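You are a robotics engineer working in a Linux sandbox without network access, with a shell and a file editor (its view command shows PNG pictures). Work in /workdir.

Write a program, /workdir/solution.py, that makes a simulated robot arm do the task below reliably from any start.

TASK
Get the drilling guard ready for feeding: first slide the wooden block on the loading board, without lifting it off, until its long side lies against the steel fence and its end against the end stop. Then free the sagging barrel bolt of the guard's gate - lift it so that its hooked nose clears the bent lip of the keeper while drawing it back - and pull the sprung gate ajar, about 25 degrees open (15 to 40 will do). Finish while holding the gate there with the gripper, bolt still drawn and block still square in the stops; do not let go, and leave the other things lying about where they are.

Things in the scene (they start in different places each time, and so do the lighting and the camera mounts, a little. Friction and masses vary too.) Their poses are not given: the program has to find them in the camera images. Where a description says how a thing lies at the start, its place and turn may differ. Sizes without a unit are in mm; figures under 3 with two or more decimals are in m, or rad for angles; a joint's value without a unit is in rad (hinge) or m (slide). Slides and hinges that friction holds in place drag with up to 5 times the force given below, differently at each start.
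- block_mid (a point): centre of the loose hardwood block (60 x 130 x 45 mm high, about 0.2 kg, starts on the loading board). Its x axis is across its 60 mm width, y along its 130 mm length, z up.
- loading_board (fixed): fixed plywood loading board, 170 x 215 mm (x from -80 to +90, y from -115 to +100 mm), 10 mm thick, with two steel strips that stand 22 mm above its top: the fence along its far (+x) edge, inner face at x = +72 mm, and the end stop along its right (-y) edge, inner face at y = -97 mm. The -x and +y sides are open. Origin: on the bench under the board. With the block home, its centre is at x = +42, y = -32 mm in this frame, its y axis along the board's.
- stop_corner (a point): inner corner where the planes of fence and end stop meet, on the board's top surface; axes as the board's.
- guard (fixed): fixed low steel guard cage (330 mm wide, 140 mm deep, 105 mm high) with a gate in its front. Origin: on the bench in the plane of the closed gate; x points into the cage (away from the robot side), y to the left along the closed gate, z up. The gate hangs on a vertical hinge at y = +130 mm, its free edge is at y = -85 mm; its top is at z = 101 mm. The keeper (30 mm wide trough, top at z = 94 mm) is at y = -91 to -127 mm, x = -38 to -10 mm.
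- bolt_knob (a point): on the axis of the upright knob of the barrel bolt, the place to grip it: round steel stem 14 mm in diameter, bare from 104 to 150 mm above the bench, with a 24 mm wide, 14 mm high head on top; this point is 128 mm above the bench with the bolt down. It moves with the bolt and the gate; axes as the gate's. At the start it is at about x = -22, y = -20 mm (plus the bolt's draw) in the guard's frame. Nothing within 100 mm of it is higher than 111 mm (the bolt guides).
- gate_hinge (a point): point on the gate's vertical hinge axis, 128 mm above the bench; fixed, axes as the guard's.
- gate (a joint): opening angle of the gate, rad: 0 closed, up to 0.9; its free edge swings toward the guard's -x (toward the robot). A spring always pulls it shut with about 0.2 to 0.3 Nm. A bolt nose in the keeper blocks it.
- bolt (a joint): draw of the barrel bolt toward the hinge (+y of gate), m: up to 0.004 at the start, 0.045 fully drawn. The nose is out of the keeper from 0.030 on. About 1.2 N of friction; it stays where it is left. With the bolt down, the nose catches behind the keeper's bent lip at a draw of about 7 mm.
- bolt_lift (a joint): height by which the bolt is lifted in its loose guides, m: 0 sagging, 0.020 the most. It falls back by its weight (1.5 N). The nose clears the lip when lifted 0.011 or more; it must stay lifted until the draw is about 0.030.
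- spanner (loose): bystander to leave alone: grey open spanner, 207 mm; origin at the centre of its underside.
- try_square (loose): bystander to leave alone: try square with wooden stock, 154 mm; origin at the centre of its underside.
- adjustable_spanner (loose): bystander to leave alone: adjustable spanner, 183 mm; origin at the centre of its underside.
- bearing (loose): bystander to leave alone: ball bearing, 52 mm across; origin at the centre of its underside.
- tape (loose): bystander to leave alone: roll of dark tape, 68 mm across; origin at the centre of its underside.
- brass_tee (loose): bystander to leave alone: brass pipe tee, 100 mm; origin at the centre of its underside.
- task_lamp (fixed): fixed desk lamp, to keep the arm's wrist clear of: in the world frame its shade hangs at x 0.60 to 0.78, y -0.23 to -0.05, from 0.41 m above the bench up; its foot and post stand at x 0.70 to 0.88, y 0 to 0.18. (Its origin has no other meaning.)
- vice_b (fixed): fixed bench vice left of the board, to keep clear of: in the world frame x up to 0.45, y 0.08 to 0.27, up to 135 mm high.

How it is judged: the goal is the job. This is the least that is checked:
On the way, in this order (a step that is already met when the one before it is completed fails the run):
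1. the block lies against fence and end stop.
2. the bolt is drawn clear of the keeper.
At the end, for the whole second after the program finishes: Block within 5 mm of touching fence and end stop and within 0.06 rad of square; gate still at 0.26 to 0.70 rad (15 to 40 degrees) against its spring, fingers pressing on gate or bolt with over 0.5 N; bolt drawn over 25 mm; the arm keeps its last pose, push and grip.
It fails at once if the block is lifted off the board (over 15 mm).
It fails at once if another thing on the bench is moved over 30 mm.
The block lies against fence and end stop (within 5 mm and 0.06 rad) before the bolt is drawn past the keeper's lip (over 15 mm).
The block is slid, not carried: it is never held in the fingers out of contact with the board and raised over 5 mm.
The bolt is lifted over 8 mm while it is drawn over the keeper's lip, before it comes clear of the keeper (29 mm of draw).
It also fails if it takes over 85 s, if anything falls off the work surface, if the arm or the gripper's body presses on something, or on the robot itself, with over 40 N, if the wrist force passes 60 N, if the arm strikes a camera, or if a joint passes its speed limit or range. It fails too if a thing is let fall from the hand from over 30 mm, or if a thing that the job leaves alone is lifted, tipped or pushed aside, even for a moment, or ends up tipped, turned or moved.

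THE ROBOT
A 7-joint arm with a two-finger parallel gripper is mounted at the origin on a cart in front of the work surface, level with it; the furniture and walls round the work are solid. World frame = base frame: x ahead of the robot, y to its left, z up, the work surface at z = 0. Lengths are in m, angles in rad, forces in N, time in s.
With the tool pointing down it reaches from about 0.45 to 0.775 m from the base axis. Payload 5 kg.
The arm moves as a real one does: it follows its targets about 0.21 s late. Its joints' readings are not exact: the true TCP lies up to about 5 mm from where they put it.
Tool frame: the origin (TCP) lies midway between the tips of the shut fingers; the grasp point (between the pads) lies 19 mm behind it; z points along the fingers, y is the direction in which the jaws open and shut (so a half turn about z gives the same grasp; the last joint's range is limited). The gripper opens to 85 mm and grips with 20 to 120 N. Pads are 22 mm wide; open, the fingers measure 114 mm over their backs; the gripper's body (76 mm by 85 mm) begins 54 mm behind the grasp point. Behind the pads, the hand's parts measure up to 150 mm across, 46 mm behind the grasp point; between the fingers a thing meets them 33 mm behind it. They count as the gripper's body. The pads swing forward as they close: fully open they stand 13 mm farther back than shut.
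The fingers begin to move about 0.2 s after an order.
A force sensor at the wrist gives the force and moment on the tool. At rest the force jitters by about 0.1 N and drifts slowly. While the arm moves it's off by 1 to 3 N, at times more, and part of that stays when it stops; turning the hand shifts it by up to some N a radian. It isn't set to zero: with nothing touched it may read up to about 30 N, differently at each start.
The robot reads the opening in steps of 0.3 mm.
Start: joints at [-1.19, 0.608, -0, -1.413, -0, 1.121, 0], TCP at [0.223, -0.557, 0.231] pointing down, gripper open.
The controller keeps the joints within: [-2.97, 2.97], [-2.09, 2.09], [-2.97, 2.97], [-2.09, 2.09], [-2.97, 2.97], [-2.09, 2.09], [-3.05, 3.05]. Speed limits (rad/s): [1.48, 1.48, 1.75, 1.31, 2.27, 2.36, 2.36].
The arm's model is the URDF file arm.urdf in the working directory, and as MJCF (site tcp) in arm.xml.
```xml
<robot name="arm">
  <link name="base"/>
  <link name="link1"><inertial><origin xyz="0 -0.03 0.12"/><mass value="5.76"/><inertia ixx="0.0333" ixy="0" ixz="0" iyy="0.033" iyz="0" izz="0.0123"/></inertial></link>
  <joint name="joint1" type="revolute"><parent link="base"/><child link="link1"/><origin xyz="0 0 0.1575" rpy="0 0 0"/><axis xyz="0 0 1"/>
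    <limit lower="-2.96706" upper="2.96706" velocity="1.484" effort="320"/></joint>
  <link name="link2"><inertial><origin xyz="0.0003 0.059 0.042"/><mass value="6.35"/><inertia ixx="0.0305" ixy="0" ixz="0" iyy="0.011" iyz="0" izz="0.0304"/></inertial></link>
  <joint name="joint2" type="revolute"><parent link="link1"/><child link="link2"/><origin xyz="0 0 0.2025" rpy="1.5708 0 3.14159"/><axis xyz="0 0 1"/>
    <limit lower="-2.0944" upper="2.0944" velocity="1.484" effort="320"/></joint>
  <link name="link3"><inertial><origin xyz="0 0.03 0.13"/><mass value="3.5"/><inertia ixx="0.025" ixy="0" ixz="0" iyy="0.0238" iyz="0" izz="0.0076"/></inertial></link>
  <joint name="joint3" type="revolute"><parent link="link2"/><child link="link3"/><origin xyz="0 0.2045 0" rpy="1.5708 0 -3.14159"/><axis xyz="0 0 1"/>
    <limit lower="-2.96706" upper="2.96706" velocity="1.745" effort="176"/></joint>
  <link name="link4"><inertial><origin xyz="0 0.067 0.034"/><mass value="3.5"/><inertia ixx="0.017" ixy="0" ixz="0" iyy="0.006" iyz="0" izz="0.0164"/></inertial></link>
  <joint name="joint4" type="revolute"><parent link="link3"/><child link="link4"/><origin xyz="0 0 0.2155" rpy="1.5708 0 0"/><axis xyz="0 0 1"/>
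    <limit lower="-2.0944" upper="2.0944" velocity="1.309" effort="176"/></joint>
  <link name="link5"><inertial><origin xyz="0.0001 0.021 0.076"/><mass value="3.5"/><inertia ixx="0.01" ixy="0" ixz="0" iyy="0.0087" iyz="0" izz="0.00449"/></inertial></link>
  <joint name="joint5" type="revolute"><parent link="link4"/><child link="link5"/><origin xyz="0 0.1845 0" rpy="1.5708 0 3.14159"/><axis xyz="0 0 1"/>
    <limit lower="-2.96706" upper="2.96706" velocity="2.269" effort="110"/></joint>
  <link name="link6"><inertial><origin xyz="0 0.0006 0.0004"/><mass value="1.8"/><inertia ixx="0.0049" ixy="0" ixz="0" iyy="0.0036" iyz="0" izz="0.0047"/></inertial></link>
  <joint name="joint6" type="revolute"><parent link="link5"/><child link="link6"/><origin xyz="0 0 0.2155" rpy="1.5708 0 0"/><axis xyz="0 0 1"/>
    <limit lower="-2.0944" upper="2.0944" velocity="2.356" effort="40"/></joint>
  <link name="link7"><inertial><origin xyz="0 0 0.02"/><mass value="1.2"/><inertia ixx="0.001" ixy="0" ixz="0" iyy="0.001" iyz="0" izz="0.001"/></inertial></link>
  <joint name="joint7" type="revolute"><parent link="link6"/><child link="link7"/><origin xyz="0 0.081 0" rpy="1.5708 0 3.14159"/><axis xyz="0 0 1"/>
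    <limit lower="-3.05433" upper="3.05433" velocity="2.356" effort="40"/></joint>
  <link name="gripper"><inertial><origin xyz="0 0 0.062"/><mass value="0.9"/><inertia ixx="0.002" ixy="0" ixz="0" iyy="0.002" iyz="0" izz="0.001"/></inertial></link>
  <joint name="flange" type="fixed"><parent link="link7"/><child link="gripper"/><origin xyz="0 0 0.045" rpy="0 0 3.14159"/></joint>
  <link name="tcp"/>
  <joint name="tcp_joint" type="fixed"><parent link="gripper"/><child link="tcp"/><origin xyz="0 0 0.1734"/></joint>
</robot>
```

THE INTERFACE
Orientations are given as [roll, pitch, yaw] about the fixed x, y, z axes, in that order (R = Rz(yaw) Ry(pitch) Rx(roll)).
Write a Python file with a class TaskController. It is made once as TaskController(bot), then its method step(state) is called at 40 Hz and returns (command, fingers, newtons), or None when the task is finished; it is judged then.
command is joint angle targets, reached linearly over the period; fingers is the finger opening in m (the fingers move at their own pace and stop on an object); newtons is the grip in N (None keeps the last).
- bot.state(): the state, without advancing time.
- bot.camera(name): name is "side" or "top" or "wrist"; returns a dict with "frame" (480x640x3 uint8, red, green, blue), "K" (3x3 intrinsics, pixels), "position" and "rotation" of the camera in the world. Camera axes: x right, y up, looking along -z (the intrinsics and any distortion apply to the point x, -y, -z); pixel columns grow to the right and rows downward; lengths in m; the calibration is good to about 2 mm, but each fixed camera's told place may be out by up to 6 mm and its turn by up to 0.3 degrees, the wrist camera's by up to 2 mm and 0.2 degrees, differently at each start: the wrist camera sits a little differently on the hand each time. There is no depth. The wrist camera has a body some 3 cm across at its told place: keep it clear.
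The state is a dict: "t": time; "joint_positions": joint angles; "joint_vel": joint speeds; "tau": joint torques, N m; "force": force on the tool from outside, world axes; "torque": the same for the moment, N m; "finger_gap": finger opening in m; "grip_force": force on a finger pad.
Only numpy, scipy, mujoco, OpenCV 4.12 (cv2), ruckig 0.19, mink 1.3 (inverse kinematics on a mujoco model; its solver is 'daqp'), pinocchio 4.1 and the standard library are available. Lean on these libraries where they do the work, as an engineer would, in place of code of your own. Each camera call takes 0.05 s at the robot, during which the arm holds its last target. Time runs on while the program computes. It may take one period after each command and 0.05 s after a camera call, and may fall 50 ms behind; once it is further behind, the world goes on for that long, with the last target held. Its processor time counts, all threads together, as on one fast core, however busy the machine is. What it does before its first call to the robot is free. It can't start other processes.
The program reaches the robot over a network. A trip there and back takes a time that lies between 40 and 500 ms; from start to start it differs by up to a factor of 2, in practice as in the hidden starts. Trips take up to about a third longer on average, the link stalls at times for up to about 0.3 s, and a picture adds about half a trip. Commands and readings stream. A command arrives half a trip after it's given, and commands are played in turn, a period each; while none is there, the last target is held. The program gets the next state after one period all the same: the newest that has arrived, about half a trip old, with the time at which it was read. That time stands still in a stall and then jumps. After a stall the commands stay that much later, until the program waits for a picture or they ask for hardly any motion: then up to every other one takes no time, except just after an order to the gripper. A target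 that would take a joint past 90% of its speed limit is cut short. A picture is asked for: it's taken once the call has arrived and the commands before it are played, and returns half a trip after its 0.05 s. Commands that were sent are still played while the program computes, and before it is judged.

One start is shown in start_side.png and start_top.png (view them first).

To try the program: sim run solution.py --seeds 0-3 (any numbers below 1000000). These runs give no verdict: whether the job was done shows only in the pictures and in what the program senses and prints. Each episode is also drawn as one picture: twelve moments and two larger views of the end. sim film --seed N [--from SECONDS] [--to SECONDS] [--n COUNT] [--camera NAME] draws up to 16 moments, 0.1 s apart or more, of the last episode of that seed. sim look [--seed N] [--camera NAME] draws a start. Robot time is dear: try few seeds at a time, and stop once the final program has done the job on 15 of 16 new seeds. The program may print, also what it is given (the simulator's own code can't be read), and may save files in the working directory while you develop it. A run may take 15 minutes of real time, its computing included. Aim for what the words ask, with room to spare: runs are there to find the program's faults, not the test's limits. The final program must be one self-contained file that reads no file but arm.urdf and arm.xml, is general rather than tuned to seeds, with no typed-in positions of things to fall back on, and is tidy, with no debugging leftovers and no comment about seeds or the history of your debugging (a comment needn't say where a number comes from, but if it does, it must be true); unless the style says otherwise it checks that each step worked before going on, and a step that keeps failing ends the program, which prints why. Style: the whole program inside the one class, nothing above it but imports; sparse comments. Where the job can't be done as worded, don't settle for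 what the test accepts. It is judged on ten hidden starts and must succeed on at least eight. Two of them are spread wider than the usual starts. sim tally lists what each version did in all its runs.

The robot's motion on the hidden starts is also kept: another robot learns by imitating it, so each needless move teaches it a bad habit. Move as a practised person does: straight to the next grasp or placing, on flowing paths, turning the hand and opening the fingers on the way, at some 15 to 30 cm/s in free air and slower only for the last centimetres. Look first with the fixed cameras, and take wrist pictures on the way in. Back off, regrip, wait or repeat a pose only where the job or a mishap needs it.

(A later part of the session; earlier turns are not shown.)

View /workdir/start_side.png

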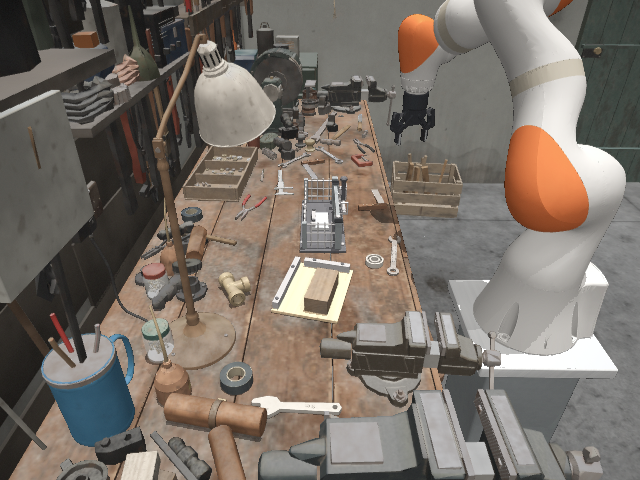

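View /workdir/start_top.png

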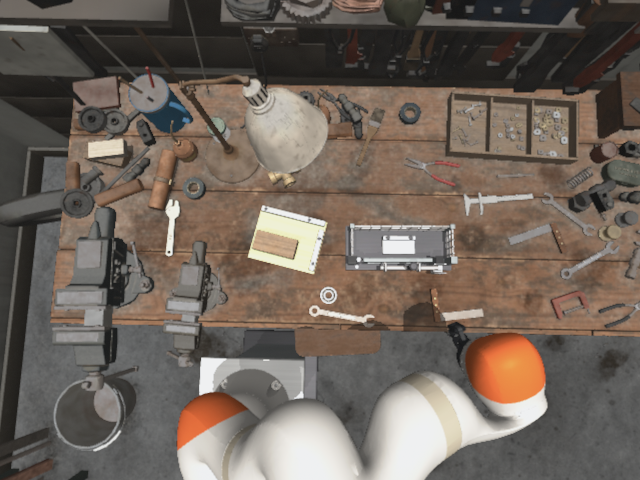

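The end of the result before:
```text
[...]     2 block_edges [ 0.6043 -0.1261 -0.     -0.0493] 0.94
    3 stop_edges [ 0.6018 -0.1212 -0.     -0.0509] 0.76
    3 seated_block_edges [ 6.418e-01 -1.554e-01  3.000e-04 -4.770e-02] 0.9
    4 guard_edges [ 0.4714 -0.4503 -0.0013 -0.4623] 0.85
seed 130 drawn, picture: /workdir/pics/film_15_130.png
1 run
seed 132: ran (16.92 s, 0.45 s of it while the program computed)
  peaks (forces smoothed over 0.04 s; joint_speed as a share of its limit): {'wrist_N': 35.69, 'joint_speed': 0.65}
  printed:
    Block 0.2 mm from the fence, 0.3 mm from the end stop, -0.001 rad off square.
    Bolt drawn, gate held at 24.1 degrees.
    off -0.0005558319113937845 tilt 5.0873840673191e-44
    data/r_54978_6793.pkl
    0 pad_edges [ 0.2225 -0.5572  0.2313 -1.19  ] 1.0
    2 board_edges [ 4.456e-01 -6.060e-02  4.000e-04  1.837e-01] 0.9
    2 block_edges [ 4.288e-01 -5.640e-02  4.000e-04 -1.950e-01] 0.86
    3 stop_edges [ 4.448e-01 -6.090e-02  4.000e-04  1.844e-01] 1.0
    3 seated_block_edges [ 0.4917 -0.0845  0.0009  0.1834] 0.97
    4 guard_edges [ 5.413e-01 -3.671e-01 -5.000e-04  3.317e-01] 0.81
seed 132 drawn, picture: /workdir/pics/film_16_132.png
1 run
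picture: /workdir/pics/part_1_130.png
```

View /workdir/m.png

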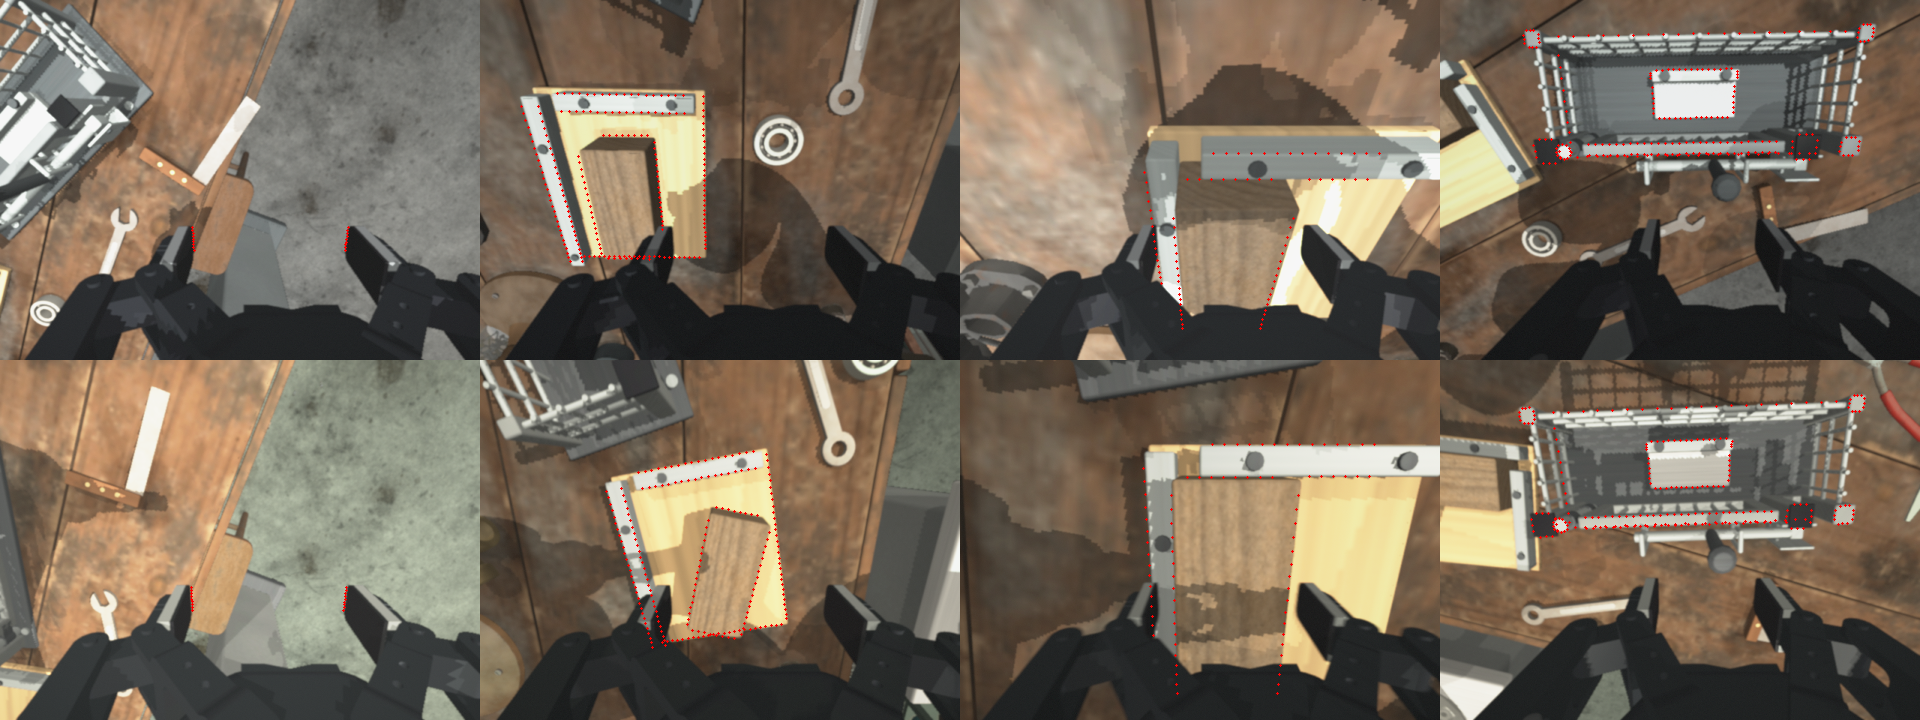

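```bash
cd /workdir; python3 dev/lg.py data/r_54978_6793.pkl 5 9.5 3;  python3 dev/lg.py data/r_54978_6793.pkl 12 18 4 g
```

View /workdir/pics/part_1_130.png

```text
5.02 cmd  -15.7    7.2   34.0 |  -16.5    3.4   64.3 F   0.3  -0.2  -1.0 gap 85.0 grip 0.0 ord 0
5.10 cmd  -15.7    7.2   34.0 |  -16.0    5.2   52.5 F   0.5  -0.8  -1.4 gap 85.0 grip 0.0 ord 0
5.17 cmd  -15.7    7.2   34.0 |  -15.9    6.2   44.8 F   0.3  -0.3  -1.6 gap 85.0 grip 0.0 ord 0
5.26 cmd  -15.7    7.2   34.0 |  -15.8    6.7   39.5 F  -0.4   0.9  -1.0 gap 85.0 grip 0.0 ord 0
5.33 cmd  -15.7    7.2   34.0 |  -15.8    7.0   36.8 F   0.2   0.2  -0.4 gap 85.0 grip 0.0 ord 0
5.39 cmd  -15.7    7.2   34.0 |  -15.8    7.1   35.7 F  -0.2   0.2  -0.1 gap 85.0 grip 0.0 ord 0
5.48 cmd  -15.7    7.2   34.0 |  -15.7    7.1   34.7 F   0.0  -0.5  -0.0 gap 76.0 grip 0.0 ord 0
5.56 cmd  -15.7    7.2   34.0 |  -15.7    7.2   34.4 F   0.1  -0.0  -0.0 gap 65.7 grip 0.0 ord 0
5.61 cmd  -15.7    7.2   34.0 |  -15.8    7.2   34.2 F  -2.7   0.6  19.2 gap 59.5 grip 18.6 ord 0
5.70 cmd  -15.3    6.9   34.0 |  -15.7    7.2   34.3 F  -3.1   0.5  16.8 gap 59.5 grip 19.7 ord 0
5.74 cmd  -13.6    5.8   34.0 |  -15.7    7.2   34.3 F  -3.4   0.7  17.9 gap 59.5 grip 19.9 ord 0
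5.86 cmd   -9.7    3.2   34.1 |  -15.7    7.2   34.3 F  -3.8   0.8  19.6 gap 59.5 grip 20.1 ord 0
5.93 cmd   -4.2   -0.5   34.1 |  -15.7    7.2   34.2 F  -4.0   0.9  19.9 gap 59.5 grip 20.1 ord 0
5.97 cmd    1.9   -4.6   34.1 |  -15.7    7.2   34.2 F  -4.5   1.3  20.6 gap 59.5 grip 20.2 ord 0
6.08 cmd    8.0   -8.8   34.2 |  -15.4    7.0   34.2 F  -5.1   2.7  21.3 gap 59.5 grip 20.3 ord 0
6.13 cmd   14.2  -12.9   34.2 |  -14.9    6.6   34.3 F  -5.0   3.2  20.6 gap 59.5 grip 20.3 ord 0
6.20 cmd   20.4  -17.1   34.2 |  -13.3    5.7   34.3 F  -5.6   4.0  20.5 gap 59.5 grip 20.2 ord 0
6.31 cmd   26.6  -21.3   34.3 |   -8.5    2.4   34.3 F  -4.9   3.9  19.7 gap 59.5 grip 20.1 ord 0
6.38 cmd   32.6  -25.3   34.3 |   -3.7   -0.7   34.3 F  -4.2   4.6  19.9 gap 59.5 grip 20.1 ord 0
6.42 cmd   37.4  -28.6   34.3 |   -0.8   -2.7   34.3 F  -5.1   3.7  19.1 gap 59.5 grip 20.1 ord 0
6.53 cmd   40.1  -30.4   34.3 |    7.5   -8.3   34.4 F  -4.8   4.0  19.3 gap 59.5 grip 20.0 ord 0
6.61 cmd   40.9  -30.9   34.4 |   13.5  -12.3   34.4 F  -6.1   3.6  18.5 gap 59.5 grip 20.0 ord 0
6.67 cmd   41.0  -31.0   34.4 |   18.3  -15.5   34.4 F  -4.8   3.6  17.9 gap 59.5 grip 19.9 ord 0
6.76 cmd   41.2  -31.1   34.4 |   25.6  -20.4   34.4 F  -4.7   3.6  17.0 gap 59.5 grip 19.8 ord 0
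6.83 cmd   41.3  -31.3   34.4 |   30.9  -24.0   34.5 F  -4.5   3.4  16.4 gap 59.5 grip 19.7 ord 0
6.91 cmd   41.5  -31.4   34.5 |   35.1  -26.8   34.5 F  -3.6   3.3  14.5 gap 59.5 grip 19.5 ord 0
6.95 cmd   41.6  -31.5   34.5 |   36.7  -28.0   34.5 F  -3.8   2.9  14.1 gap 59.5 grip 19.5 ord 0
7.03 cmd   41.7  -31.6   34.5 |   38.7  -29.4   34.5 F  -3.6   3.2  12.5 gap 59.5 grip 19.3 ord 0
7.13 cmd   41.8  -31.7   34.5 |   39.7  -29.9   34.5 F -10.6  13.0  22.4 gap 59.5 grip 20.4 ord 85
7.17 cmd   41.8  -31.7   34.5 |   39.8  -29.9   34.5 F -12.0  14.7  23.1 gap 59.5 grip 20.5 ord 85
7.28 cmd   41.8  -31.7   34.5 |   40.2  -30.0   34.5 F -12.4  18.6  23.6 gap 59.5 grip 20.6 ord 85
7.35 cmd   41.8  -31.7   34.5 |   40.4  -30.0   34.5 F -12.4  20.6  22.9 gap 59.5 grip 20.5 ord 85
7.43 cmd   41.8  -31.7   34.5 |   40.5  -30.0   34.5 F -13.2  22.2  23.5 gap 59.5 grip 20.6 ord 85
7.88 cmd   41.8  -31.7   34.5 |   41.8  -31.7   34.5 F   0.1  -0.1   0.1 gap 85.0 grip 0.0 ord 85
7.95 cmd   41.7  -31.8   35.0 |   41.7  -31.8   34.5 F   0.3  -0.1  -0.1 gap 85.0 grip 0.0 ord 85
8.02 cmd   41.7  -31.8   37.1 |   41.7  -31.7   34.5 F   0.1  -0.1   0.1 gap 85.0 grip 0.0 ord 85
8.10 cmd   41.7  -32.4   42.1 |   41.7  -31.8   34.5 F   0.1  -0.2  -0.0 gap 85.0 grip 0.0 ord 85
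8.18 cmd   41.5  -34.4   50.6 |   41.8  -31.7   34.5 F   0.2  -0.3  -0.1 gap 85.0 grip 0.0 ord 85
8.24 cmd   41.2  -39.1   62.2 |   41.7  -31.8   34.6 F   0.0  -0.2  -0.1 gap 85.0 grip 0.0 ord 85
8.32 cmd   40.6  -47.3   75.8 |   41.7  -31.7   34.9 F   0.1  -0.2  -0.4 gap 85.0 grip 0.0 ord 85
8.40 cmd   39.7  -58.5   90.1 |   41.7  -31.8   36.1 F   0.6   0.3  -1.0 gap 85.0 grip 0.0 ord 56
8.47 cmd   38.7  -71.7  103.9 |   41.6  -32.1   39.1 F   0.6   0.2  -1.4 gap 85.0 grip 0.0 ord 56
8.53 cmd   37.6  -86.0  116.7 |   41.6  -32.9   43.2 F   0.0   0.6  -1.4 gap 85.0 grip 0.0 ord 56
8.58 cmd   36.5 -100.7  128.3 |   41.5  -34.3   48.0 F  -0.1   0.2  -0.8 gap 85.0 grip 0.0 ord 56
8.70 cmd   35.3 -115.7  139.0 |   41.2  -41.5   63.5 F   0.8  -0.2  -0.8 gap 85.0 grip 0.0 ord 56
8.76 cmd   34.1 -130.9  148.9 |   40.9  -47.5   72.9 F  -0.1   0.9  -0.4 gap 85.0 grip 0.0 ord 56
8.81 cmd   32.9 -146.3  158.1 |   40.6  -53.9   81.4 F  -1.0   1.6  -1.1 gap 85.0 grip 0.0 ord 56
8.93 cmd   31.7 -161.9  166.6 |   39.4  -72.1  101.5 F  -0.5   0.6  -0.1 gap 74.0 grip 0.0 ord 56
8.99 cmd   30.5 -177.6  174.5 |   38.6  -83.9  112.5 F  -0.4   0.1   0.4 gap 64.7 grip 0.0 ord 56
9.07 cmd   29.3 -193.5  181.7 |   37.6  -98.0  124.1 F  -1.1   0.4   0.6 gap 56.4 grip 0.0 ord 56
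9.13 cmd   28.1 -209.5  188.4 |   36.6 -110.9  133.9 F   1.1   1.5  -0.2 gap 56.1 grip 0.0 ord 56
9.21 cmd   26.9 -225.6  194.4 |   35.5 -125.9  144.1 F   1.0   0.5  -0.8 gap 56.1 grip 0.0 ord 56
9.30 cmd   25.6 -241.8  199.8 |   34.1 -144.5  155.6 F   0.8   0.0  -0.5 gap 56.1 grip 0.0 ord 56
9.38 cmd   24.4 -258.1  204.4 |   32.9 -160.0  164.3 F  -1.5   0.6   0.8 gap 56.1 grip 0.0 ord 56
9.43 cmd   23.1 -274.3  208.3 |   31.9 -172.2  170.6 F  -1.7  -1.0   1.2 gap 56.1 grip 0.0 ord 56
12.00 cmd  -22.0  -17.5  140.0 |  -22.0  -17.6  140.2 F  -0.2  -2.5   3.1 gap 25.1 grip 1.2 ord 0
12.10 cmd  -22.0  -17.5  140.5 |  -21.9  -17.7  140.3 F  -0.5  -0.3   5.4 gap 22.7 grip 23.6 ord 0
12.18 cmd  -22.0  -17.5  143.8 |  -21.9  -17.7  140.3 F  -0.8  -0.3   5.6 gap 22.7 grip 23.6 ord 0
12.28 cmd  -22.0  -17.5  149.2 |  -21.9  -17.7  140.3 F  -0.6  -0.3   5.9 gap 22.7 grip 23.6 ord 0
12.40 cmd  -22.0  -17.5  153.9 |  -21.9  -17.7  140.3 F  -0.7  -0.4   3.8 gap 22.7 grip 23.5 ord 0
12.47 cmd  -22.0  -17.5  155.4 |  -22.0  -17.6  140.7 F   0.0  -1.8  -1.9 gap 22.7 grip 23.1 ord 0
12.59 cmd  -22.0  -17.4  155.5 |  -22.0  -17.6  143.4 F  -0.3  -1.6  -2.0 gap 22.7 grip 23.1 ord 0
12.68 cmd  -22.0  -15.8  155.5 |  -22.0  -17.6  147.2 F  -0.1  -1.1  -1.6 gap 22.7 grip 23.1 ord 0
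12.79 cmd  -22.0  -11.0  155.5 |  -22.0  -17.6  151.4 F  -0.0  -0.9  -1.3 gap 22.7 grip 23.1 ord 0
12.88 cmd  -22.0   -5.0  155.5 |  -22.0  -17.6  153.6 F  -0.0  -0.9  -1.6 gap 22.7 grip 23.1 ord 0
13.00 cmd  -22.0    1.0  155.5 |  -22.0  -17.3  154.8 F   0.1  -3.9  -1.4 gap 22.7 grip 23.2 ord 0
13.09 cmd  -22.0    7.0  155.5 |  -22.0  -15.8  155.2 F  -0.4  -3.9  -1.8 gap 22.7 grip 23.2 ord 0
13.18 cmd  -22.0   12.9  155.5 |  -22.0  -12.5  155.4 F  -0.8  -4.2  -1.6 gap 22.7 grip 23.2 ord 0
13.30 cmd  -22.0   17.0  155.5 |  -22.0   -6.8  155.5 F  -0.9  -3.3  -0.9 gap 22.7 grip 23.2 ord 0
13.38 cmd  -22.0   18.0  155.5 |  -22.0   -2.1  155.5 F  -0.6  -4.2  -1.4 gap 22.7 grip 23.2 ord 0
13.49 cmd  -22.2   18.0  155.5 |  -22.1    4.2  155.5 F  -1.5  -4.2  -1.7 gap 22.7 grip 23.2 ord 0
13.58 cmd  -24.6   18.5  155.5 |  -22.1    9.3  155.5 F  -1.0  -3.4  -1.7 gap 22.7 grip 23.2 ord 0
13.69 cmd  -31.0   20.2  155.5 |  -22.1   13.8  155.5 F  -1.9  -3.1  -1.7 gap 22.7 grip 23.2 ord 0
13.78 cmd  -39.3   22.9  155.5 |  -22.1   15.7  155.6 F  -1.5  -3.0  -1.3 gap 22.7 grip 23.2 ord 0
13.88 cmd  -47.6   26.3  155.5 |  -22.3   17.0  155.5 F   0.3  -3.3  -1.4 gap 22.7 grip 23.2 ord 0
13.98 cmd  -55.6   30.3  155.5 |  -23.8   17.9  155.5 F   1.4  -3.9  -1.9 gap 22.7 grip 23.2 ord 0
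14.10 cmd  -62.5   34.5  155.5 |  -28.8   19.3  155.5 F   0.8  -3.7  -1.1 gap 22.7 grip 23.2 ord 0
14.20 cmd  -66.4   37.2  155.5 |  -35.4   21.4  155.5 F  -0.4  -3.8  -1.4 gap 22.7 grip 23.2 ord 0
14.29 cmd  -67.3   37.8  155.5 |  -42.4   24.0  155.5 F   0.6  -4.5  -1.1 gap 22.7 grip 23.2 ord 0
14.39 cmd  -67.3   37.8  155.5 |  -50.1   27.5  155.6 F   0.1  -3.2  -1.2 gap 22.7 grip 23.2 ord 0
14.50 cmd  -67.3   37.8  155.5 |  -57.7   31.6  155.6 F  -1.6  -3.1  -2.1 gap 22.7 grip 23.1 ord 0
14.59 cmd  -67.3   37.8  155.5 |  -62.4   34.4  155.6 F  -0.5  -2.4  -0.8 gap 22.7 grip 23.1 ord 0
14.69 cmd  -67.3   37.8  155.5 |  -65.1   36.2  155.5 F   0.0  -1.7  -1.1 gap 22.7 grip 23.1 ord 0
15.17 cmd  -67.3   37.8  155.5 |  -67.2   37.6  155.5 F   1.0  -1.8  -1.3 gap 22.7 grip 23.1 ord 0
```

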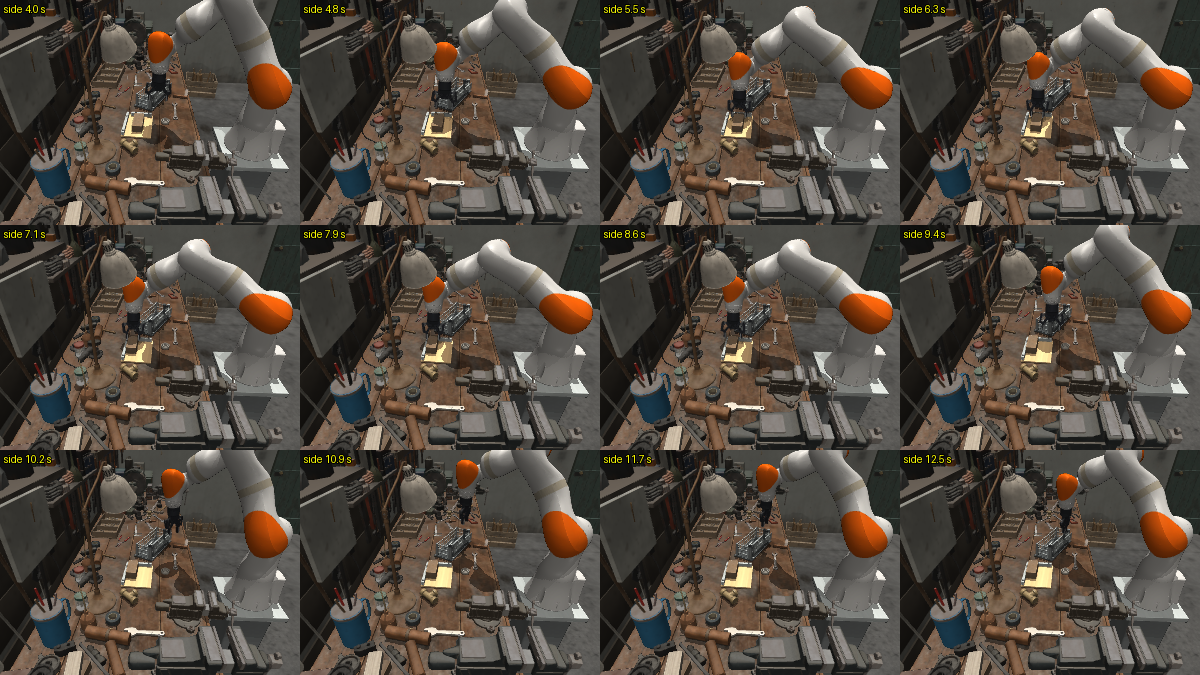

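```bash
cd /workdir; PYTHONPATH=dev python3 - <<'E'
from ed import *
rep("[-0.001, 0.001, 0, 0]","[-0.002, 0.002, 0, 0]")
rep("self.shift(0.002 * self.DT","self.shift(0.0025 * self.DT")
rep("3e-5 * self.DT","5e-5 * self.DT")
rep("            if felt.all():\n                return\n","            self.stops_felt = felt.all()\n            if self.stops_felt:\n                return\n")
rep("            if straddled and max","            if self.stops_felt and straddled and max")
rep("        for _ in range(3):\n            if straddled:","        for _ in range(3):\n            self.stops_felt = False\n            if straddled:")
rep("        self.guard = None\n","        self.stops_felt = False\n        self.guard = None\n")
save()
E
cat solution.py
cat solution.py > dev_sol.py; cat >> dev_sol.py <<'E'

_B=TaskController
class TaskController(_B):
    n=m=0
    def slide(s,board,grip):
        s.n+=1
        g=super().slide(board,grip)
        if s.n==1:
            for _ in zip(range(27),g): yield
        else: yield from g
    def locate_guard(s):
        super().locate_guard(); s.m+=1
        if s.m==1: s.true=s.guard; s.guard=s.place(s.guard,[-.028,0,0,0])
    def release(s,o):
        if s.m==1: s.guard=s.true
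        return super().release(o)
E
sim run dev_sol.py --seeds 2
```

```text
import itertools

import cv2
import mink
import mujoco
import numpy as np
import ruckig
from scipy.interpolate import BPoly, CubicSpline
from scipy.optimize import least_squares
from scipy.spatial.transform import Rotation


class TaskController:
    """Slides the block into the stops, then lifts and draws the bolt and holds the gate ajar.

    A thing's pose is [x, y, z, yaw]. A hand pose adds the tilt about the jaws' axis.
    The camera is on the hand's +x side.
    """

    class Failure(Exception):
        pass

    DT = 0.025
    BRIGHT, GREY, YELLOW = range(3)
    JOINT_SPEEDS = np.array([1.48, 1.48, 1.75, 1.31, 2.27, 2.36, 2.36])
    OPEN, KNOB_OPEN, GRIP = 0.085, 0.056, 20.0
    BOARD_TOP, STRIP_TOP, BLOCK_TOP = 0.010, 0.032, 0.055
    BLOCK_WIDTH, KNOB_WIDTH = 0.060, 0.024
    HOME = np.array([0.042, -0.032, 0.0, 0.0])
    HINGE = np.array([0.0, 0.130, 0.0, 0.0])
    KNOB = np.array([-0.022, -0.020, 0.0, 0.0])
    KNOB_GRIP_Z, LIFT, DRAW, AJAR = 0.140, 0.0155, 0.038, np.radians(25)
    FIXTURES = np.array([[[0.60, -0.23, 0.41], [0.78, -0.05, 1.0]],     # lamp shade
                         [[0.70, 0.00, 0.00], [0.88, 0.18, 1.0]],       # lamp post
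                         [[0.00, 0.08, 0.00], [0.45, 0.27, 0.135]]])    # vice
    GUARD = np.array([[[-0.04, -0.165, 0], [0.115, 0.165, 0.111]],      # cage, in its own frame
                      [[-0.034, -0.032, 0], [-0.01, -0.004, 0.164]]])   # knob
    # Spheres (x, y, z, radius) round the hand and wrist, in the tool frame.
    HAND = np.array([[0, 0.045, -0.02, 0.015], [0, -0.045, -0.02, 0.015],
                     [0, 0.052, -0.065, 0.025], [0, -0.052, -0.065, 0.025],
                     [0, 0, -0.105, 0.048], [0.071, -0.016, -0.142, 0.025],
                     [0, 0, -0.21, 0.06], [0, 0, -0.2994, 0.08]])

    def __init__(self, bot):
        self.bot = bot
        cv2.setNumThreads(1)
        model = mujoco.MjModel.from_xml_path("arm.xml")
        self.arm = mink.Configuration(model)
        self.tcp_task = mink.FrameTask("tcp", "site", 1.0, 0.5)
        self.elbow_task = mink.PostureTask(model, cost=[0, 0, 0.01, 0, 0, 0, 0])
        self.elbow_task.set_target(np.zeros(7))
        self.limits = [mink.ConfigurationLimit(model, min_distance_from_limits=0.008)]
        self.state = bot.state()
        self.adopt(self.state["joint_positions"])
        self.fingers = self.OPEN
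        self.fresh = True
        self.forces = [self.state["force"]]
        self.unloaded = self.state["force"]
        self.camera_offset = 0.0
        self.stops_felt = False
        self.guard = None
        self.script = self.job()

    def step(self, state):
        self.fresh = state["t"] > self.state["t"]
        self.state = state
        self.forces = self.forces[-1:] + [state["force"]]
        try:
            next(self.script)
        except StopIteration:
            return None
        except self.Failure as why:
            print("Giving up:", why)
            return None
        return self.joints, self.fingers, self.GRIP

    # ---------------------------------------------------------------- the job

    def job(self):
        self.centre_wrist_camera()
        board, self.guard, block = self.survey()
        yield from self.seat_block(board, block)
        yield from self.free_bolt()
        yield from self.pull_gate()

    def seat_block(self, board, block):
        grip = self.choose_grip(board, block)
        straddled = False
        for _ in range(3):
            self.stops_felt = False
            if straddled:
                route = [self.hand_on(block, grip)]
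            else:
                yield from self.travel(self.board_view(board, block, grip))
                board, block = self.locate_block(board, block)
                grasp = self.hand_on(block, grip)
                route = [self.backed(grasp, 0.05), grasp]
            if (yield from self.guarded(self.follow(route, 0.22), 15)) and (yield from self.clamp(self.BLOCK_WIDTH)):
                yield from self.guarded(self.slide(board, grip), 35)
                block = self.block_in_hand(grip)
            self.fingers = self.OPEN
            yield from self.hold(0.35)
            board, block, straddled = self.locate_released_block(board, block)
            yield from self.release(self.OPEN)
            x, y, _, yaw = self.relative(board, block) - self.HOME
            print(f"Block {-1000 * x:.1f} mm from the fence, {1000 * y:.1f} mm from the end stop, "
                  f"{yaw:.3f} rad off square.")
            if self.stops_felt and straddled and max(abs(x), abs(y)) < 0.002 and abs(yaw) < 0.025:
                return
        raise self.Failure("the block does not come to lie in the stops")

    def slide(self, board, grip):
        """Slide the held block nearly home, then creep on until both stops are felt."""
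        short = self.hand_on(self.place(board, self.HOME + [-0.002, 0.002, 0, 0]), grip)
        squared = (self.pose + short) / 2
        squared[3] = short[3]
        rise, drags = 0.0, []
        for _ in self.follow([squared, short], 0.10):
            rise += self.ease_off()
            self.shift([0, 0, rise])
            drags.append(np.linalg.norm(self.load()[:2]))
            yield
        firm = np.median(drags[len(drags) // 2:]) + 3.0
        pushes = self.turn([[1, 0, 0], [0, -1, 0]], board[3])
        felt = np.zeros(2, bool)
        for _ in range(round(3 / self.DT)):
            felt |= -pushes @ self.load() > firm
            self.stops_felt = felt.all()
            if self.stops_felt:
                return
            if self.fresh:
                self.shift(0.0025 * self.DT * (~felt @ pushes) + [0, 0, self.ease_off()])
            yield

    def ease_off(self):
        """This period's change of height that keeps the block lightly pressed on the board."""
        return 5e-5 * self.DT * (self.load()[2] - 6.0) * self.fresh

    def free_bolt(self):
        for _ in range(3):
            view = np.r_[self.place(self.guard, self.KNOB + [0, 0.02, 0.215, 0]), 0]
            yield from self.travel(view, self.KNOB_OPEN)
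            self.locate_guard()
            grasp, lifted = self.hand_on_knob(0.0025), self.hand_on_knob(0.0025, self.LIFT)
            descent = self.follow([self.backed(grasp, 0.06), grasp], 0.18)
            if (yield from self.guarded(descent, 15)) and (yield from self.clamp(self.KNOB_WIDTH)):
                if (yield from self.guarded(self.follow([lifted], 0.06), 20)):
                    if (yield from self.guarded(self.follow([self.hand_on_knob(self.DRAW, self.LIFT)], 0.06), 20)):
                        return self.check_knob_held()
                    yield from self.follow([lifted], 0.04)
                yield from self.follow([grasp], 0.04)
            yield from self.release(self.KNOB_OPEN)
            yield from self.follow([self.backed(self.pose, 0.045)], 0.15)
        raise self.Failure("the bolt does not come free")

    def check_knob_held(self):
        if not self.holds(self.KNOB_WIDTH):
            raise self.Failure("the knob slipped out of the fingers")

    def pull_gate(self):
        arc = np.array([self.hand_on_knob(self.DRAW, self.LIFT, a) for a in np.linspace(0, self.AJAR, 20)])
        if not (yield from self.guarded(self.trace(arc, 0.09), 25)):
            raise self.Failure("the gate is stuck")
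        yield from self.hold(0.4)
        angle = self.gate_angle()
        yield
        self.check_knob_held()
        if abs(angle - self.AJAR) > np.radians(8):
            raise self.Failure(f"the gate stands at {np.degrees(angle):.0f} degrees")
        print(f"Bolt drawn, gate held at {np.degrees(angle):.1f} degrees.")

    # ---------------------------------------------------------------- hand poses

    def hand_on(self, block, grip):
        tilt, offset = grip
        # The pads' lowest corner stays above the fence.
        height = self.STRIP_TOP + 0.002 + 0.011 * abs(np.sin(tilt))
        return np.r_[self.place(block, [0, offset, height, -np.pi / 2]), tilt]

    def block_in_hand(self, grip):
        local = self.hand_on(np.zeros(4), grip)[:4]
        return self.pose[:4] - self.turn(local, self.pose[3] - local[3])

    def hand_on_knob(self, draw, lift=0.0, angle=0.0):
        hinge = self.place(self.guard, self.HINGE) - [0, 0, 0, angle]
        knob = self.KNOB - self.HINGE + [0, draw, self.KNOB_GRIP_Z + lift, 0]
        return np.r_[self.place(hinge, knob), 0]

    def backed(self, pose, distance):
        return pose - np.r_[self.attitude(pose).apply([0, 0, distance]), 0, 0]

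    def choose_grip(self, board, block):
        """Tilt and offset along the block that keep the arm clear of lamp and vice, and in reach."""
        def poses(grip):
            ends = [self.hand_on(b, grip) for b in (block, self.place(board, self.HOME))]
            return np.array(ends + [self.backed(p, 0.025) for p in ends])

        grips = itertools.product(np.radians([0, 10, -10, 20, 30, -20]), (0, -0.015, 0.015, -0.03, 0.03))
        # Tilted far and set back, the camera would see the block hide the end stop.
        return self.clearest([g for g in grips if g[0] + 6 * g[1] < 0.54], poses)

    def board_view(self, board, block, grip):
        """A pose on the way in to the block from which the wrist camera sees the stops."""
        grasp = self.hand_on(block, grip)
        aim = self.place(board, [self.relative(board, block)[0], -0.005, 0.02, 0])
        above = np.r_[aim[:3], (board[3] + block[3] - np.pi) / 2, grip[0] / 2]
        above[:3] -= self.attitude(above).apply([-0.014, 0, 0.135])
        views = (above + [out, 0, 0, 0, 0] for out in (-0.01, -0.03, 0.01, -0.05, 0.03, -0.07, -0.09, -0.11))
        return self.clearest(views, lambda v: self.curve([v, self.backed(grasp, 0.05), grasp], 12))

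    # ---------------------------------------------------------------- clearance

    def clearance(self, poses):
        """Least room between the arm and the fixtures, the guard or the inner limit of its reach."""
        centres = poses[:, None, :3] + self.HAND[:, :3] @ self.attitude(poses).as_matrix().transpose(0, 2, 1)
        shoulder, upper, fore = np.array([0, 0, 0.36]), 0.42, 0.40
        wrist = centres[:, -1]
        span = np.linalg.norm(wrist - shoulder, axis=1, keepdims=True)
        along = (wrist - shoulder) / span
        up = [0, 0, 1] - along * along[:, 2:]
        run = (upper ** 2 - fore ** 2 + span ** 2) / (2 * span)
        rise = np.sqrt(np.maximum(upper ** 2 - run ** 2, 0))
        elbow = shoulder + run * along + rise * up / np.linalg.norm(up, axis=1, keepdims=True)
        forearm = wrist[:, None] + np.array([0.15, 0.3, 0.5])[:, None] * (elbow - wrist)[:, None]
        centres = np.concatenate([centres, forearm], axis=1)
        radii = np.r_[self.HAND[:, 3], [0.06, 0.065, 0.07]]
        room = 3 * (span.min() - 0.413)
        for points, boxes in ((centres, self.FIXTURES),
                              (self.turn(centres - self.guard[:3], -self.guard[3]), self.GUARD)):
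            for low, high in boxes:
                gap = np.linalg.norm(points - np.clip(points, low, high), axis=-1) - radii
                room = min(room, gap.min())
        return room

    def clearest(self, options, poses):
        """The first option that leaves 8 mm of room, or else the one that leaves most."""
        tried = []
        for option in options:
            tried.append((self.clearance(poses(option)), option))
            if tried[-1][0] >= 0.008:
                break
        return max(tried, key=lambda entry: entry[0])[1]

    # ---------------------------------------------------------------- motion

    @staticmethod
    def curve(controls, count=30):
        return BPoly(np.array(controls)[:, None], [0, 1])(np.linspace(0, 1, count))

    def solve(self, pose):
        self.tcp_task.set_target(mink.SE3.from_rotation_and_translation(
            mink.SO3.from_matrix(self.attitude(pose).as_matrix()), pose[:3]))
        for _ in range(3):
            change = mink.solve_ik(self.arm, [self.tcp_task, self.elbow_task], 1.0, "daqp",
                                   damping=1e-6, limits=self.limits)
            self.arm.integrate_inplace(change, 1.0)
        if np.linalg.norm(self.tcp_task.compute_error(self.arm)[:3]) > 0.008:
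            raise self.Failure(f"cannot reach {pose[:3].round(3)}")
        return self.arm.q.copy()

    def travel(self, goal, fingers=None):
        """A free move, bowed as little as the obstacles allow; from low down it rises first."""
        first, second = (self.pose + share * (goal - self.pose) for share in (0.2, 0.65))
        first[2], second[2] = (first[2] + goal[2]) / 2, max(second[2], goal[2])
        raised = self.backed(self.pose, 0.045)

        def bowed(out, up, late):
            leave = [raised] if self.pose[2] < 0.1 else []
            if leave and up < 0:
                leave.append(raised + [out, 0, 0, 0, 0])
            return [*leave, first + [out, 0, up, 0, 0], second + [late * out, 0, max(up, 0), 0, 0], goal]

        bows = itertools.product((0, 0.04, -0.04, 0.08, -0.08, -0.12, -0.16, -0.2), (0, 0.04, -0.03, 0.08), (1, 0.5))
        routes = (bowed(*b) for b in sorted(bows, key=lambda b: abs(b[0]) + abs(b[1])))
        route = self.clearest(routes, lambda r: self.curve([self.pose, *r], 25)[2:-2])
        for _ in self.follow(route, speed=0.30):
            if fingers and self.pose[2] > 0.09:
                self.fingers = fingers
            yield

    def follow(self, controls, speed):
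        return self.trace(self.curve([self.pose, *controls]), speed)

    def trace(self, path, speed):
        """Run along a path of hand poses, jerk-limited and slowed where a joint would be too fast."""
        self.arm.update(self.joints)
        joints = np.array([self.solve(pose) for pose in path])
        demands = np.c_[np.linalg.norm(np.diff(path[:, :3], axis=0), axis=1),
                        speed * np.diff(joints, axis=0) / (0.75 * self.JOINT_SPEEDS)]
        way = np.r_[0, np.cumsum(np.linalg.norm(demands, 4, axis=1) + 1e-9)]
        spline = CubicSpline(way, np.c_[path, joints])
        wish, profile = ruckig.InputParameter(1), ruckig.Trajectory(1)
        wish.target_position = [way[-1]]
        wish.max_velocity, wish.max_acceleration, wish.max_jerk = [speed], [0.7], [3.0]
        ruckig.Ruckig(1).calculate(wish, profile)
        for t in np.arange(self.DT, profile.duration + self.DT, self.DT):
            self.pose, self.joints = np.split(spline(profile.at_time(min(t, profile.duration))[0][0]), [5])
            yield

    def shift(self, change):
        self.pose = self.pose + np.r_[change, 0, 0]
        self.arm.update(self.joints)
        self.joints = self.solve(self.pose)

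    def hold(self, seconds):
        for _ in range(round(seconds / self.DT)):
            yield

    def load(self):
        return np.mean(self.forces, axis=0) - self.unloaded

    def guarded(self, motion, limit):
        """Run a motion; if the force passes the limit, stop where the arm is and return False."""
< truncated lines 314-318 >
...               print(f"Stopped by a force of {np.linalg.norm(self.load()):.0f} N.")
                self.adopt(self.state["joint_positions"])
                yield from self.hold(0.4)
                return False
            yield
        return True

    def adopt(self, joints):
        self.joints = np.array(joints)
        self.arm.update(self.joints)
        tcp = self.arm.get_transform_frame_to_world("tcp", "site")
        angles = tcp.rotation().as_rpy_radians()
        self.pose = np.r_[tcp.translation(), angles.yaw, -angles.pitch]

    def holds(self, width):
        return abs(self.state["finger_gap"] - width) < 0.004 and self.state["grip_force"] > 0.5 * self.GRIP

    def clamp(self, width):
        """Close the fingers; True once they press on something of this width."""
        self.fingers = 0.0
        for _ in range(round(2 / self.DT)):
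            if self.state["finger_gap"] > width + 0.018:
                self.unloaded = np.mean(self.forces, axis=0)
            yield
            if self.holds(width):
                return True
        print(f"The fingers closed to {1000 * self.state['finger_gap']:.0f} mm, not {1000 * width:.0f}.")
        return False

    def release(self, opening):
        self.fingers = opening
        for _ in range(round(2 / self.DT)):
            if self.state["grip_force"] < 1 and self.state["finger_gap"] > opening - 0.02:
                return
            yield
        raise self.Failure("the fingers do not open")

    # ---------------------------------------------------------------- geometry

    @staticmethod
    def turn(v, yaw):
        v = np.array(v, float)
        c, s = np.cos(yaw), np.sin(yaw)
        v[..., :2] = v[..., :2] @ np.array([[c, s], [-s, c]])
        return v

    def place(self, frame, local):
        return frame + self.turn(local, frame[3])

    def relative(self, frame, pose):
        return self.turn(pose - frame, -frame[3])

    @staticmethod
    def attitude(pose):
        yaw, tilt = np.asarray(pose)[..., 3:].T
        return Rotation.from_euler("xyz", np.stack([np.full_like(yaw, np.pi), -tilt, yaw], -1))

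    # ---------------------------------------------------------------- vision

    def picture(self, name):
        shot = self.bot.camera(name)
        r, g, b = cv2.split(np.log(shot["frame"].astype(np.float32) + 10))
        axes = Rotation.from_euler("xyz", shot["rotation"]).as_matrix() * [1, -1, -1]
        eye = np.array(shot["position"])
        clear = np.ones(r.shape, bool)
        if name == "wrist":
            eye += self.camera_offset * axes[:, 0]
            # The fingers fill the bottom of the frame, except for the gap between them.
            clear[282:] = False
            if self.fingers == self.OPEN:
                clear[:345, 266:448] = clear[:395, 285:448] = True
        return {"eye": eye, "lens": shot["K"] @ axes.T, "clear": clear,
                "layers": cv2.merge([b, 3 * (g - r), 3.5 * (g - r) + 2.7 * (g - b)])}

    def project(self, pic, pose, points):
        p = (self.turn(points, pose[3]) + pose[:3] - pic["eye"]) @ pic["lens"].T
        return p[:, :2] / p[:, 2:]

    @staticmethod
    def edge(a, b, z, layer, sign, pitch=7):
        """Rows (x, y, z, outward normal, layer, sign) along a-b, in mm; the inside is on its left."""
        a, b = np.array(a, float), np.array(b, float)
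        length = np.linalg.norm(b - a)
        count = max(3, int(length / pitch))
        at = a + np.outer((np.arange(count) + 1) / (count + 1), b - a)
        rest = [z, (b - a)[1] / length, (a - b)[0] / length, 0, layer, sign]
        return np.c_[at / 1000, np.tile(rest, (count, 1))]

    def face(self, x0, x1, y0, y1, z, layer, sign, sides="FRBL", eye=None, foot=None):
        """Edges of a box's top; given the eye, the box's outline down to the height foot."""
        ends = {"F": ((x0, y1), (x0, y0)), "R": ((x0, y0), (x1, y0)),
                "B": ((x1, y0), (x1, y1)), "L": ((x1, y1), (x0, y1))}
        edges = [self.edge(*ends[side], z, layer, sign) for side in sides]
        for e in edges:
            if eye is not None and (eye - e[0, :3]) @ e[0, 3:6] > 0:
                e[:, 2] = foot
        return np.vstack(edges)

    @staticmethod
    def disc(x, y, z, radius, layer, sign):
        angles = np.radians(np.arange(0, 360, 30))
        out = np.c_[np.cos(angles), np.sin(angles), 0 * angles]
        return np.c_[[x / 1000, y / 1000, z] + radius / 1000 * out, out,
                     np.tile([layer, sign], (len(out), 1))]

    def board_edges(self, eye):
        return np.vstack([
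            self.face(-80, 90, -115, 100, self.BOARD_TOP, self.YELLOW, 1, "FL", eye, 0.0),
            self.face(72, 88, -108, 96, self.STRIP_TOP, self.BRIGHT, 1, "FB"),
            self.face(-70, 58, -113, -97, self.STRIP_TOP, self.BRIGHT, 1, "RL")])

    def stop_edges(self, eye):
        """The edges of fence and end stop that the seated block leaves in view."""
        return np.vstack([
            self.face(72, 88, -108, 10, self.STRIP_TOP, self.BRIGHT, 1, "B"),
            self.face(-40, 58, -113, -97, self.STRIP_TOP, self.BRIGHT, 1, "R"),
            self.face(-40, 5, -113, -97, self.STRIP_TOP, self.BRIGHT, 1, "L")])

    def block_edges(self, eye):
        return self.face(-30, 30, -65, 65, self.BLOCK_TOP, self.YELLOW, -1, "FRBL", eye, self.BOARD_TOP)

    def seated_block_edges(self, eye):
        top = (-29.4, 29.4, -64.6, 64.6, self.BLOCK_TOP)  # its edges are rounded
        return np.vstack([self.face(*top, self.YELLOW, -1, "F", eye, self.BOARD_TOP),
                          self.face(*top, self.GREY, -1, "RB", eye, self.STRIP_TOP)])

    def guard_edges(self, eye):
        return np.vstack([
            self.face(-25, 115, -165, 165, 0.008, self.GREY, 1, "FL", eye, 0.0)[::2],
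            self.face(25, 68, -50, 50, 0.020, self.BRIGHT, 1, "FRL"),       # work plate
            self.face(68, 80, -50, 50, 0.035, self.BRIGHT, 1, "RBL"),       # its back bar
            self.face(-5.5, 5.5, -85, 115, 0.101, self.BRIGHT, 1, "FB"),    # gate rail
            self.face(-12, 12, 136, 160, 0.105, self.BRIGHT, -1),           # hinge post
            self.face(-12, 12, -116, -92, 0.105, self.BRIGHT, -1),          # keeper post
            self.face(-9, 9, -157, -139, 0.105, self.BRIGHT, 1),            # corner posts
            self.face(93.5, 106.5, 141.5, 154.5, 0.100, self.BRIGHT, 1),
            self.face(93.5, 106.5, -154.5, -141.5, 0.100, self.BRIGHT, 1),
            self.face(97, 103, -140, 140, 0.094, self.GREY, 1, "B")[::2],   # back rail
            self.disc(0, 130, 0.110, 7, self.BRIGHT, 1)])                   # hinge pin

    def gate_edges(self, eye):
        """The gate's rail, from the hinge."""
        return self.face(-5.5, 5.5, -215, -15, 0.101, self.BRIGHT, 1, "FB")

    def pad_edges(self, eye):
        """The inner edges of the open pads' tips, from the TCP."""
        return np.vstack([self.edge(*ends, 0.013, self.BRIGHT, -1, pitch=2)
                          for ends in (((-9, 42.5), (9, 42.5)), ((9, -42.5), (-9, -42.5)))])

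    def lay(self, pic, pose, shape):
        """The shape's visible edge points, with their pixels and outward directions in the picture."""
        edges = shape(self.turn(pic["eye"] - pose[:3], -pose[3]))
        at = self.project(pic, pose, edges[:, :3])
        along = self.project(pic, pose, edges[:, :3] + self.turn(edges[:, 3:6], np.pi / 2) / 1000) - at
        out = along[:, ::-1] * [-1, 1] / np.linalg.norm(along, axis=1, keepdims=True)
        col, row = np.clip(at, 0, [639, 479]).astype(int).T
        seen = np.all((at > 4) & (at < [635, 475]), axis=1) & pic["clear"][row, col]
        return edges[seen], at[seen], out[seen]

    @staticmethod
    def contrast(layers, edges, at, out, reach):
        """Signed step across each edge point, at every one of its trial pixels."""
        steps = np.zeros(at.shape[:2], np.float32)
        at, out = at.astype(np.float32), (reach * out[:, None]).astype(np.float32)
        for k, layer in enumerate(layers):
            rows = edges[:, 6] == k
            if rows.any():
                inner, outer = (cv2.remap(layer, at[rows] + side * out[rows], None, cv2.INTER_LINEAR,
                                          borderMode=cv2.BORDER_REPLICATE) for side in (-1, 1))
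                steps[rows] = inner - outer
        return steps * edges[:, 7:].astype(np.float32)

    def search(self, pic, shape, guess, span, pitch, blur, stride=1):
        """Best pose on a grid of +-span (x, y, yaw) about the guess."""
        layers = cv2.split(cv2.GaussianBlur(pic["layers"], (0, 0), blur))
        xs, ys, yaws = (np.arange(-int(s / p), int(s / p) + 1) * p
                        for s, p in zip(span, (pitch, pitch, pitch / 0.1)))
        shifts = self.turn(list(itertools.product(xs, ys, [0])), guess[3])
        moved = (shifts @ pic["lens"].T).astype(np.float32)
        best, top = guess, -np.inf
        for yaw in yaws:
            pose = guess + [0, 0, 0, yaw]
            edges, _, out = (a[::stride] for a in self.lay(pic, pose, shape))
            if len(edges) < 8:
                continue
            p = (self.turn(edges[:, :3], pose[3]) + pose[:3] - pic["eye"]) @ pic["lens"].T
            u, v, w = (p[:, k, None].astype(np.float32) + moved[:, k] for k in range(3))
            steps = self.contrast(layers, edges, cv2.merge([u / w, v / w]), out, 1.2 * blur)
            score = np.clip(steps, -0.25, 0.25).mean(axis=0)
            if score.max() > top:
                best, top = pose + np.r_[shifts[score.argmax()], 0], score.max()
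        return best

    def refine(self, pic, shape, pose, slack):
        """Fit the edges to a fraction of a pixel; returns the pose and the share of edges found."""
        layers = cv2.split(cv2.GaussianBlur(pic["layers"], (0, 0), 0.7))
        start, share = pose, 0.0
        for window in (4.0, 2.5):
            edges, at, out = self.lay(pic, pose, shape)
            if len(edges) < 8:
                return pose, 0.0
            offsets = np.arange(-window, window + 0.1, 0.25)
            steps = self.contrast(layers, edges, at[:, None] + offsets[:, None] * out[:, None], out, 1.0)
            peak = steps.argmax(axis=1)
            found = (steps.max(axis=1) > 0.06) & (peak > 0) & (peak < len(offsets) - 1)
            target = at + offsets[peak, None] * out

            # Blur and glare shift all of a layer's edges toward one side; that shift is fitted too.
            def misfit(p):
                miss = ((self.project(pic, p[:4], edges[:, :3]) - target) * out).sum(axis=1)
                miss += p[4:][edges[:, 6].astype(int)] * edges[:, 7]
                return np.r_[np.arctan(miss[found]), 0.5 * (p[:4] - start) / slack, p[4:]]

            fit = least_squares(misfit, np.r_[pose, 0, 0, 0], x_scale=np.r_[slack, 5, 5, 5], max_nfev=12)
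            pose, share = fit.x[:4], np.sum(np.abs(fit.fun[:-7]) < np.arctan(1.3)) / len(edges)
        return pose, share

    def centre_wrist_camera(self):
        """Measure how far the camera sits to the side of its told place, from the open pads."""
        pic = self.picture("wrist")
        pic["clear"][:] = True
        hand = self.pose[:4]
        pads = self.search(pic, self.pad_edges, hand, (0, 0.0045, 0), 0.0005, 1.0)
        pads, share = self.refine(pic, self.pad_edges, pads, np.array([0.005, 0.005, 1e-5, 1e-5]))
        if share > 0.7:
            self.camera_offset = self.relative(hand, pads)[1]

    def survey(self):
        """Rough poses of board, block and guard from the top camera."""
        pic = self.picture("top")
        slack = np.array([0.01, 0.01, 1e-5, 0.1])
        in_reach = np.array([0.55, -0.22, 0.0, 0.0])
        poses = []
        for shape in (self.board_edges, self.guard_edges):
            pose = self.search(pic, shape, in_reach, (0.19, 0.42, 0.9), 0.008, 1.8, stride=3)
            pose = self.search(pic, shape, pose, (0.02, 0.02, 0.1), 0.002, 0.8)
            poses.append(self.refine(pic, shape, pose, slack))
        on_board = self.place(poses[0][0], [-0.005, 0.01, 0, 0])
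        pose = self.search(pic, self.block_edges, on_board, (0.06, 0.07, 0.9), 0.004, 1.0)
        poses.append(self.refine(pic, self.block_edges, pose, slack))
        for name, (_, share) in zip(("board", "guard", "block"), poses):
            if share < 0.3:
                raise self.Failure(f"cannot find the {name}")
        return [pose for pose, _ in poses]

    def locate_block(self, board, block):
        pic = self.picture("wrist")
        on_board = self.relative(board, block)
        board = self.search(pic, self.board_edges, board, (0.022, 0.022, 0.05), 0.002, 1.5, stride=2)
        board, share = self.refine(pic, self.board_edges, board, np.array([0.01, 0.01, 0.003, 0.1]))
        block = self.search(pic, self.block_edges, self.place(board, on_board), (0.012, 0.012, 0.11), 0.0015, 1.2)
        block, block_share = self.refine(pic, self.block_edges, block, np.array([0.01, 0.01, 1e-5, 0.1]))
        if min(share, block_share) < 0.3:
            raise self.Failure("cannot make out board and block from the wrist")
        return board, block

    def locate_released_block(self, board, block):
        """Board and block from just above; the flag says whether both were made out."""
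        pic = self.picture("wrist")
        slack = np.array([0.003, 0.003, 1e-5, 0.01])
        board = self.search(pic, self.stop_edges, board, (0.003, 0.003, 0), 0.001, 1.2)
        board, share = self.refine(pic, self.stop_edges, board, slack)
        block = self.search(pic, self.seated_block_edges, block, (0.006, 0.008, 0.05), 0.001, 1.2)
        block, block_share = self.refine(pic, self.seated_block_edges, block, slack)
        return board, block, min(share, block_share) > 0.4

    def locate_guard(self):
        pic = self.picture("wrist")
        guard = self.search(pic, self.guard_edges, self.guard, (0.022, 0.022, 0.05), 0.002, 1.5, stride=2)
        self.guard, share = self.refine(pic, self.guard_edges, guard, np.array([0.01, 0.01, 0.003, 0.1]))
        if share < 0.3:
            raise self.Failure("cannot make out the guard from the wrist")

    def gate_angle(self):
        pic = self.picture("wrist")
        halfway = self.place(self.guard, self.HINGE) - [0, 0, 0, 0.45]
        gate = self.search(pic, self.gate_edges, halfway, (0.002, 0, 0.46), 0.001, 1.5)
        return self.guard[3] - gate[3]
seed 2: ran (30.14 s, 0.57 s of it while the program computed)
  peaks (forces smoothed over 0.04 s; joint_speed as a share of its limit): {'wrist_N': 22.62, 'joint_speed': 0.56}
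  printed:
    Block 9.9 mm from the fence, -0.1 mm from the end stop, -0.016 rad off square.
    Block 1.6 mm from the fence, 0.3 mm from the end stop, -0.001 rad off square.
    Block 1.7 mm from the fence, 0.7 mm from the end stop, 0.015 rad off square.
    The fingers closed to 0 mm, not 24.
    Bolt drawn, gate held at 24.6 degrees.
seed 2 drawn, picture: /workdir/pics/film_17_2.png
1 run
```

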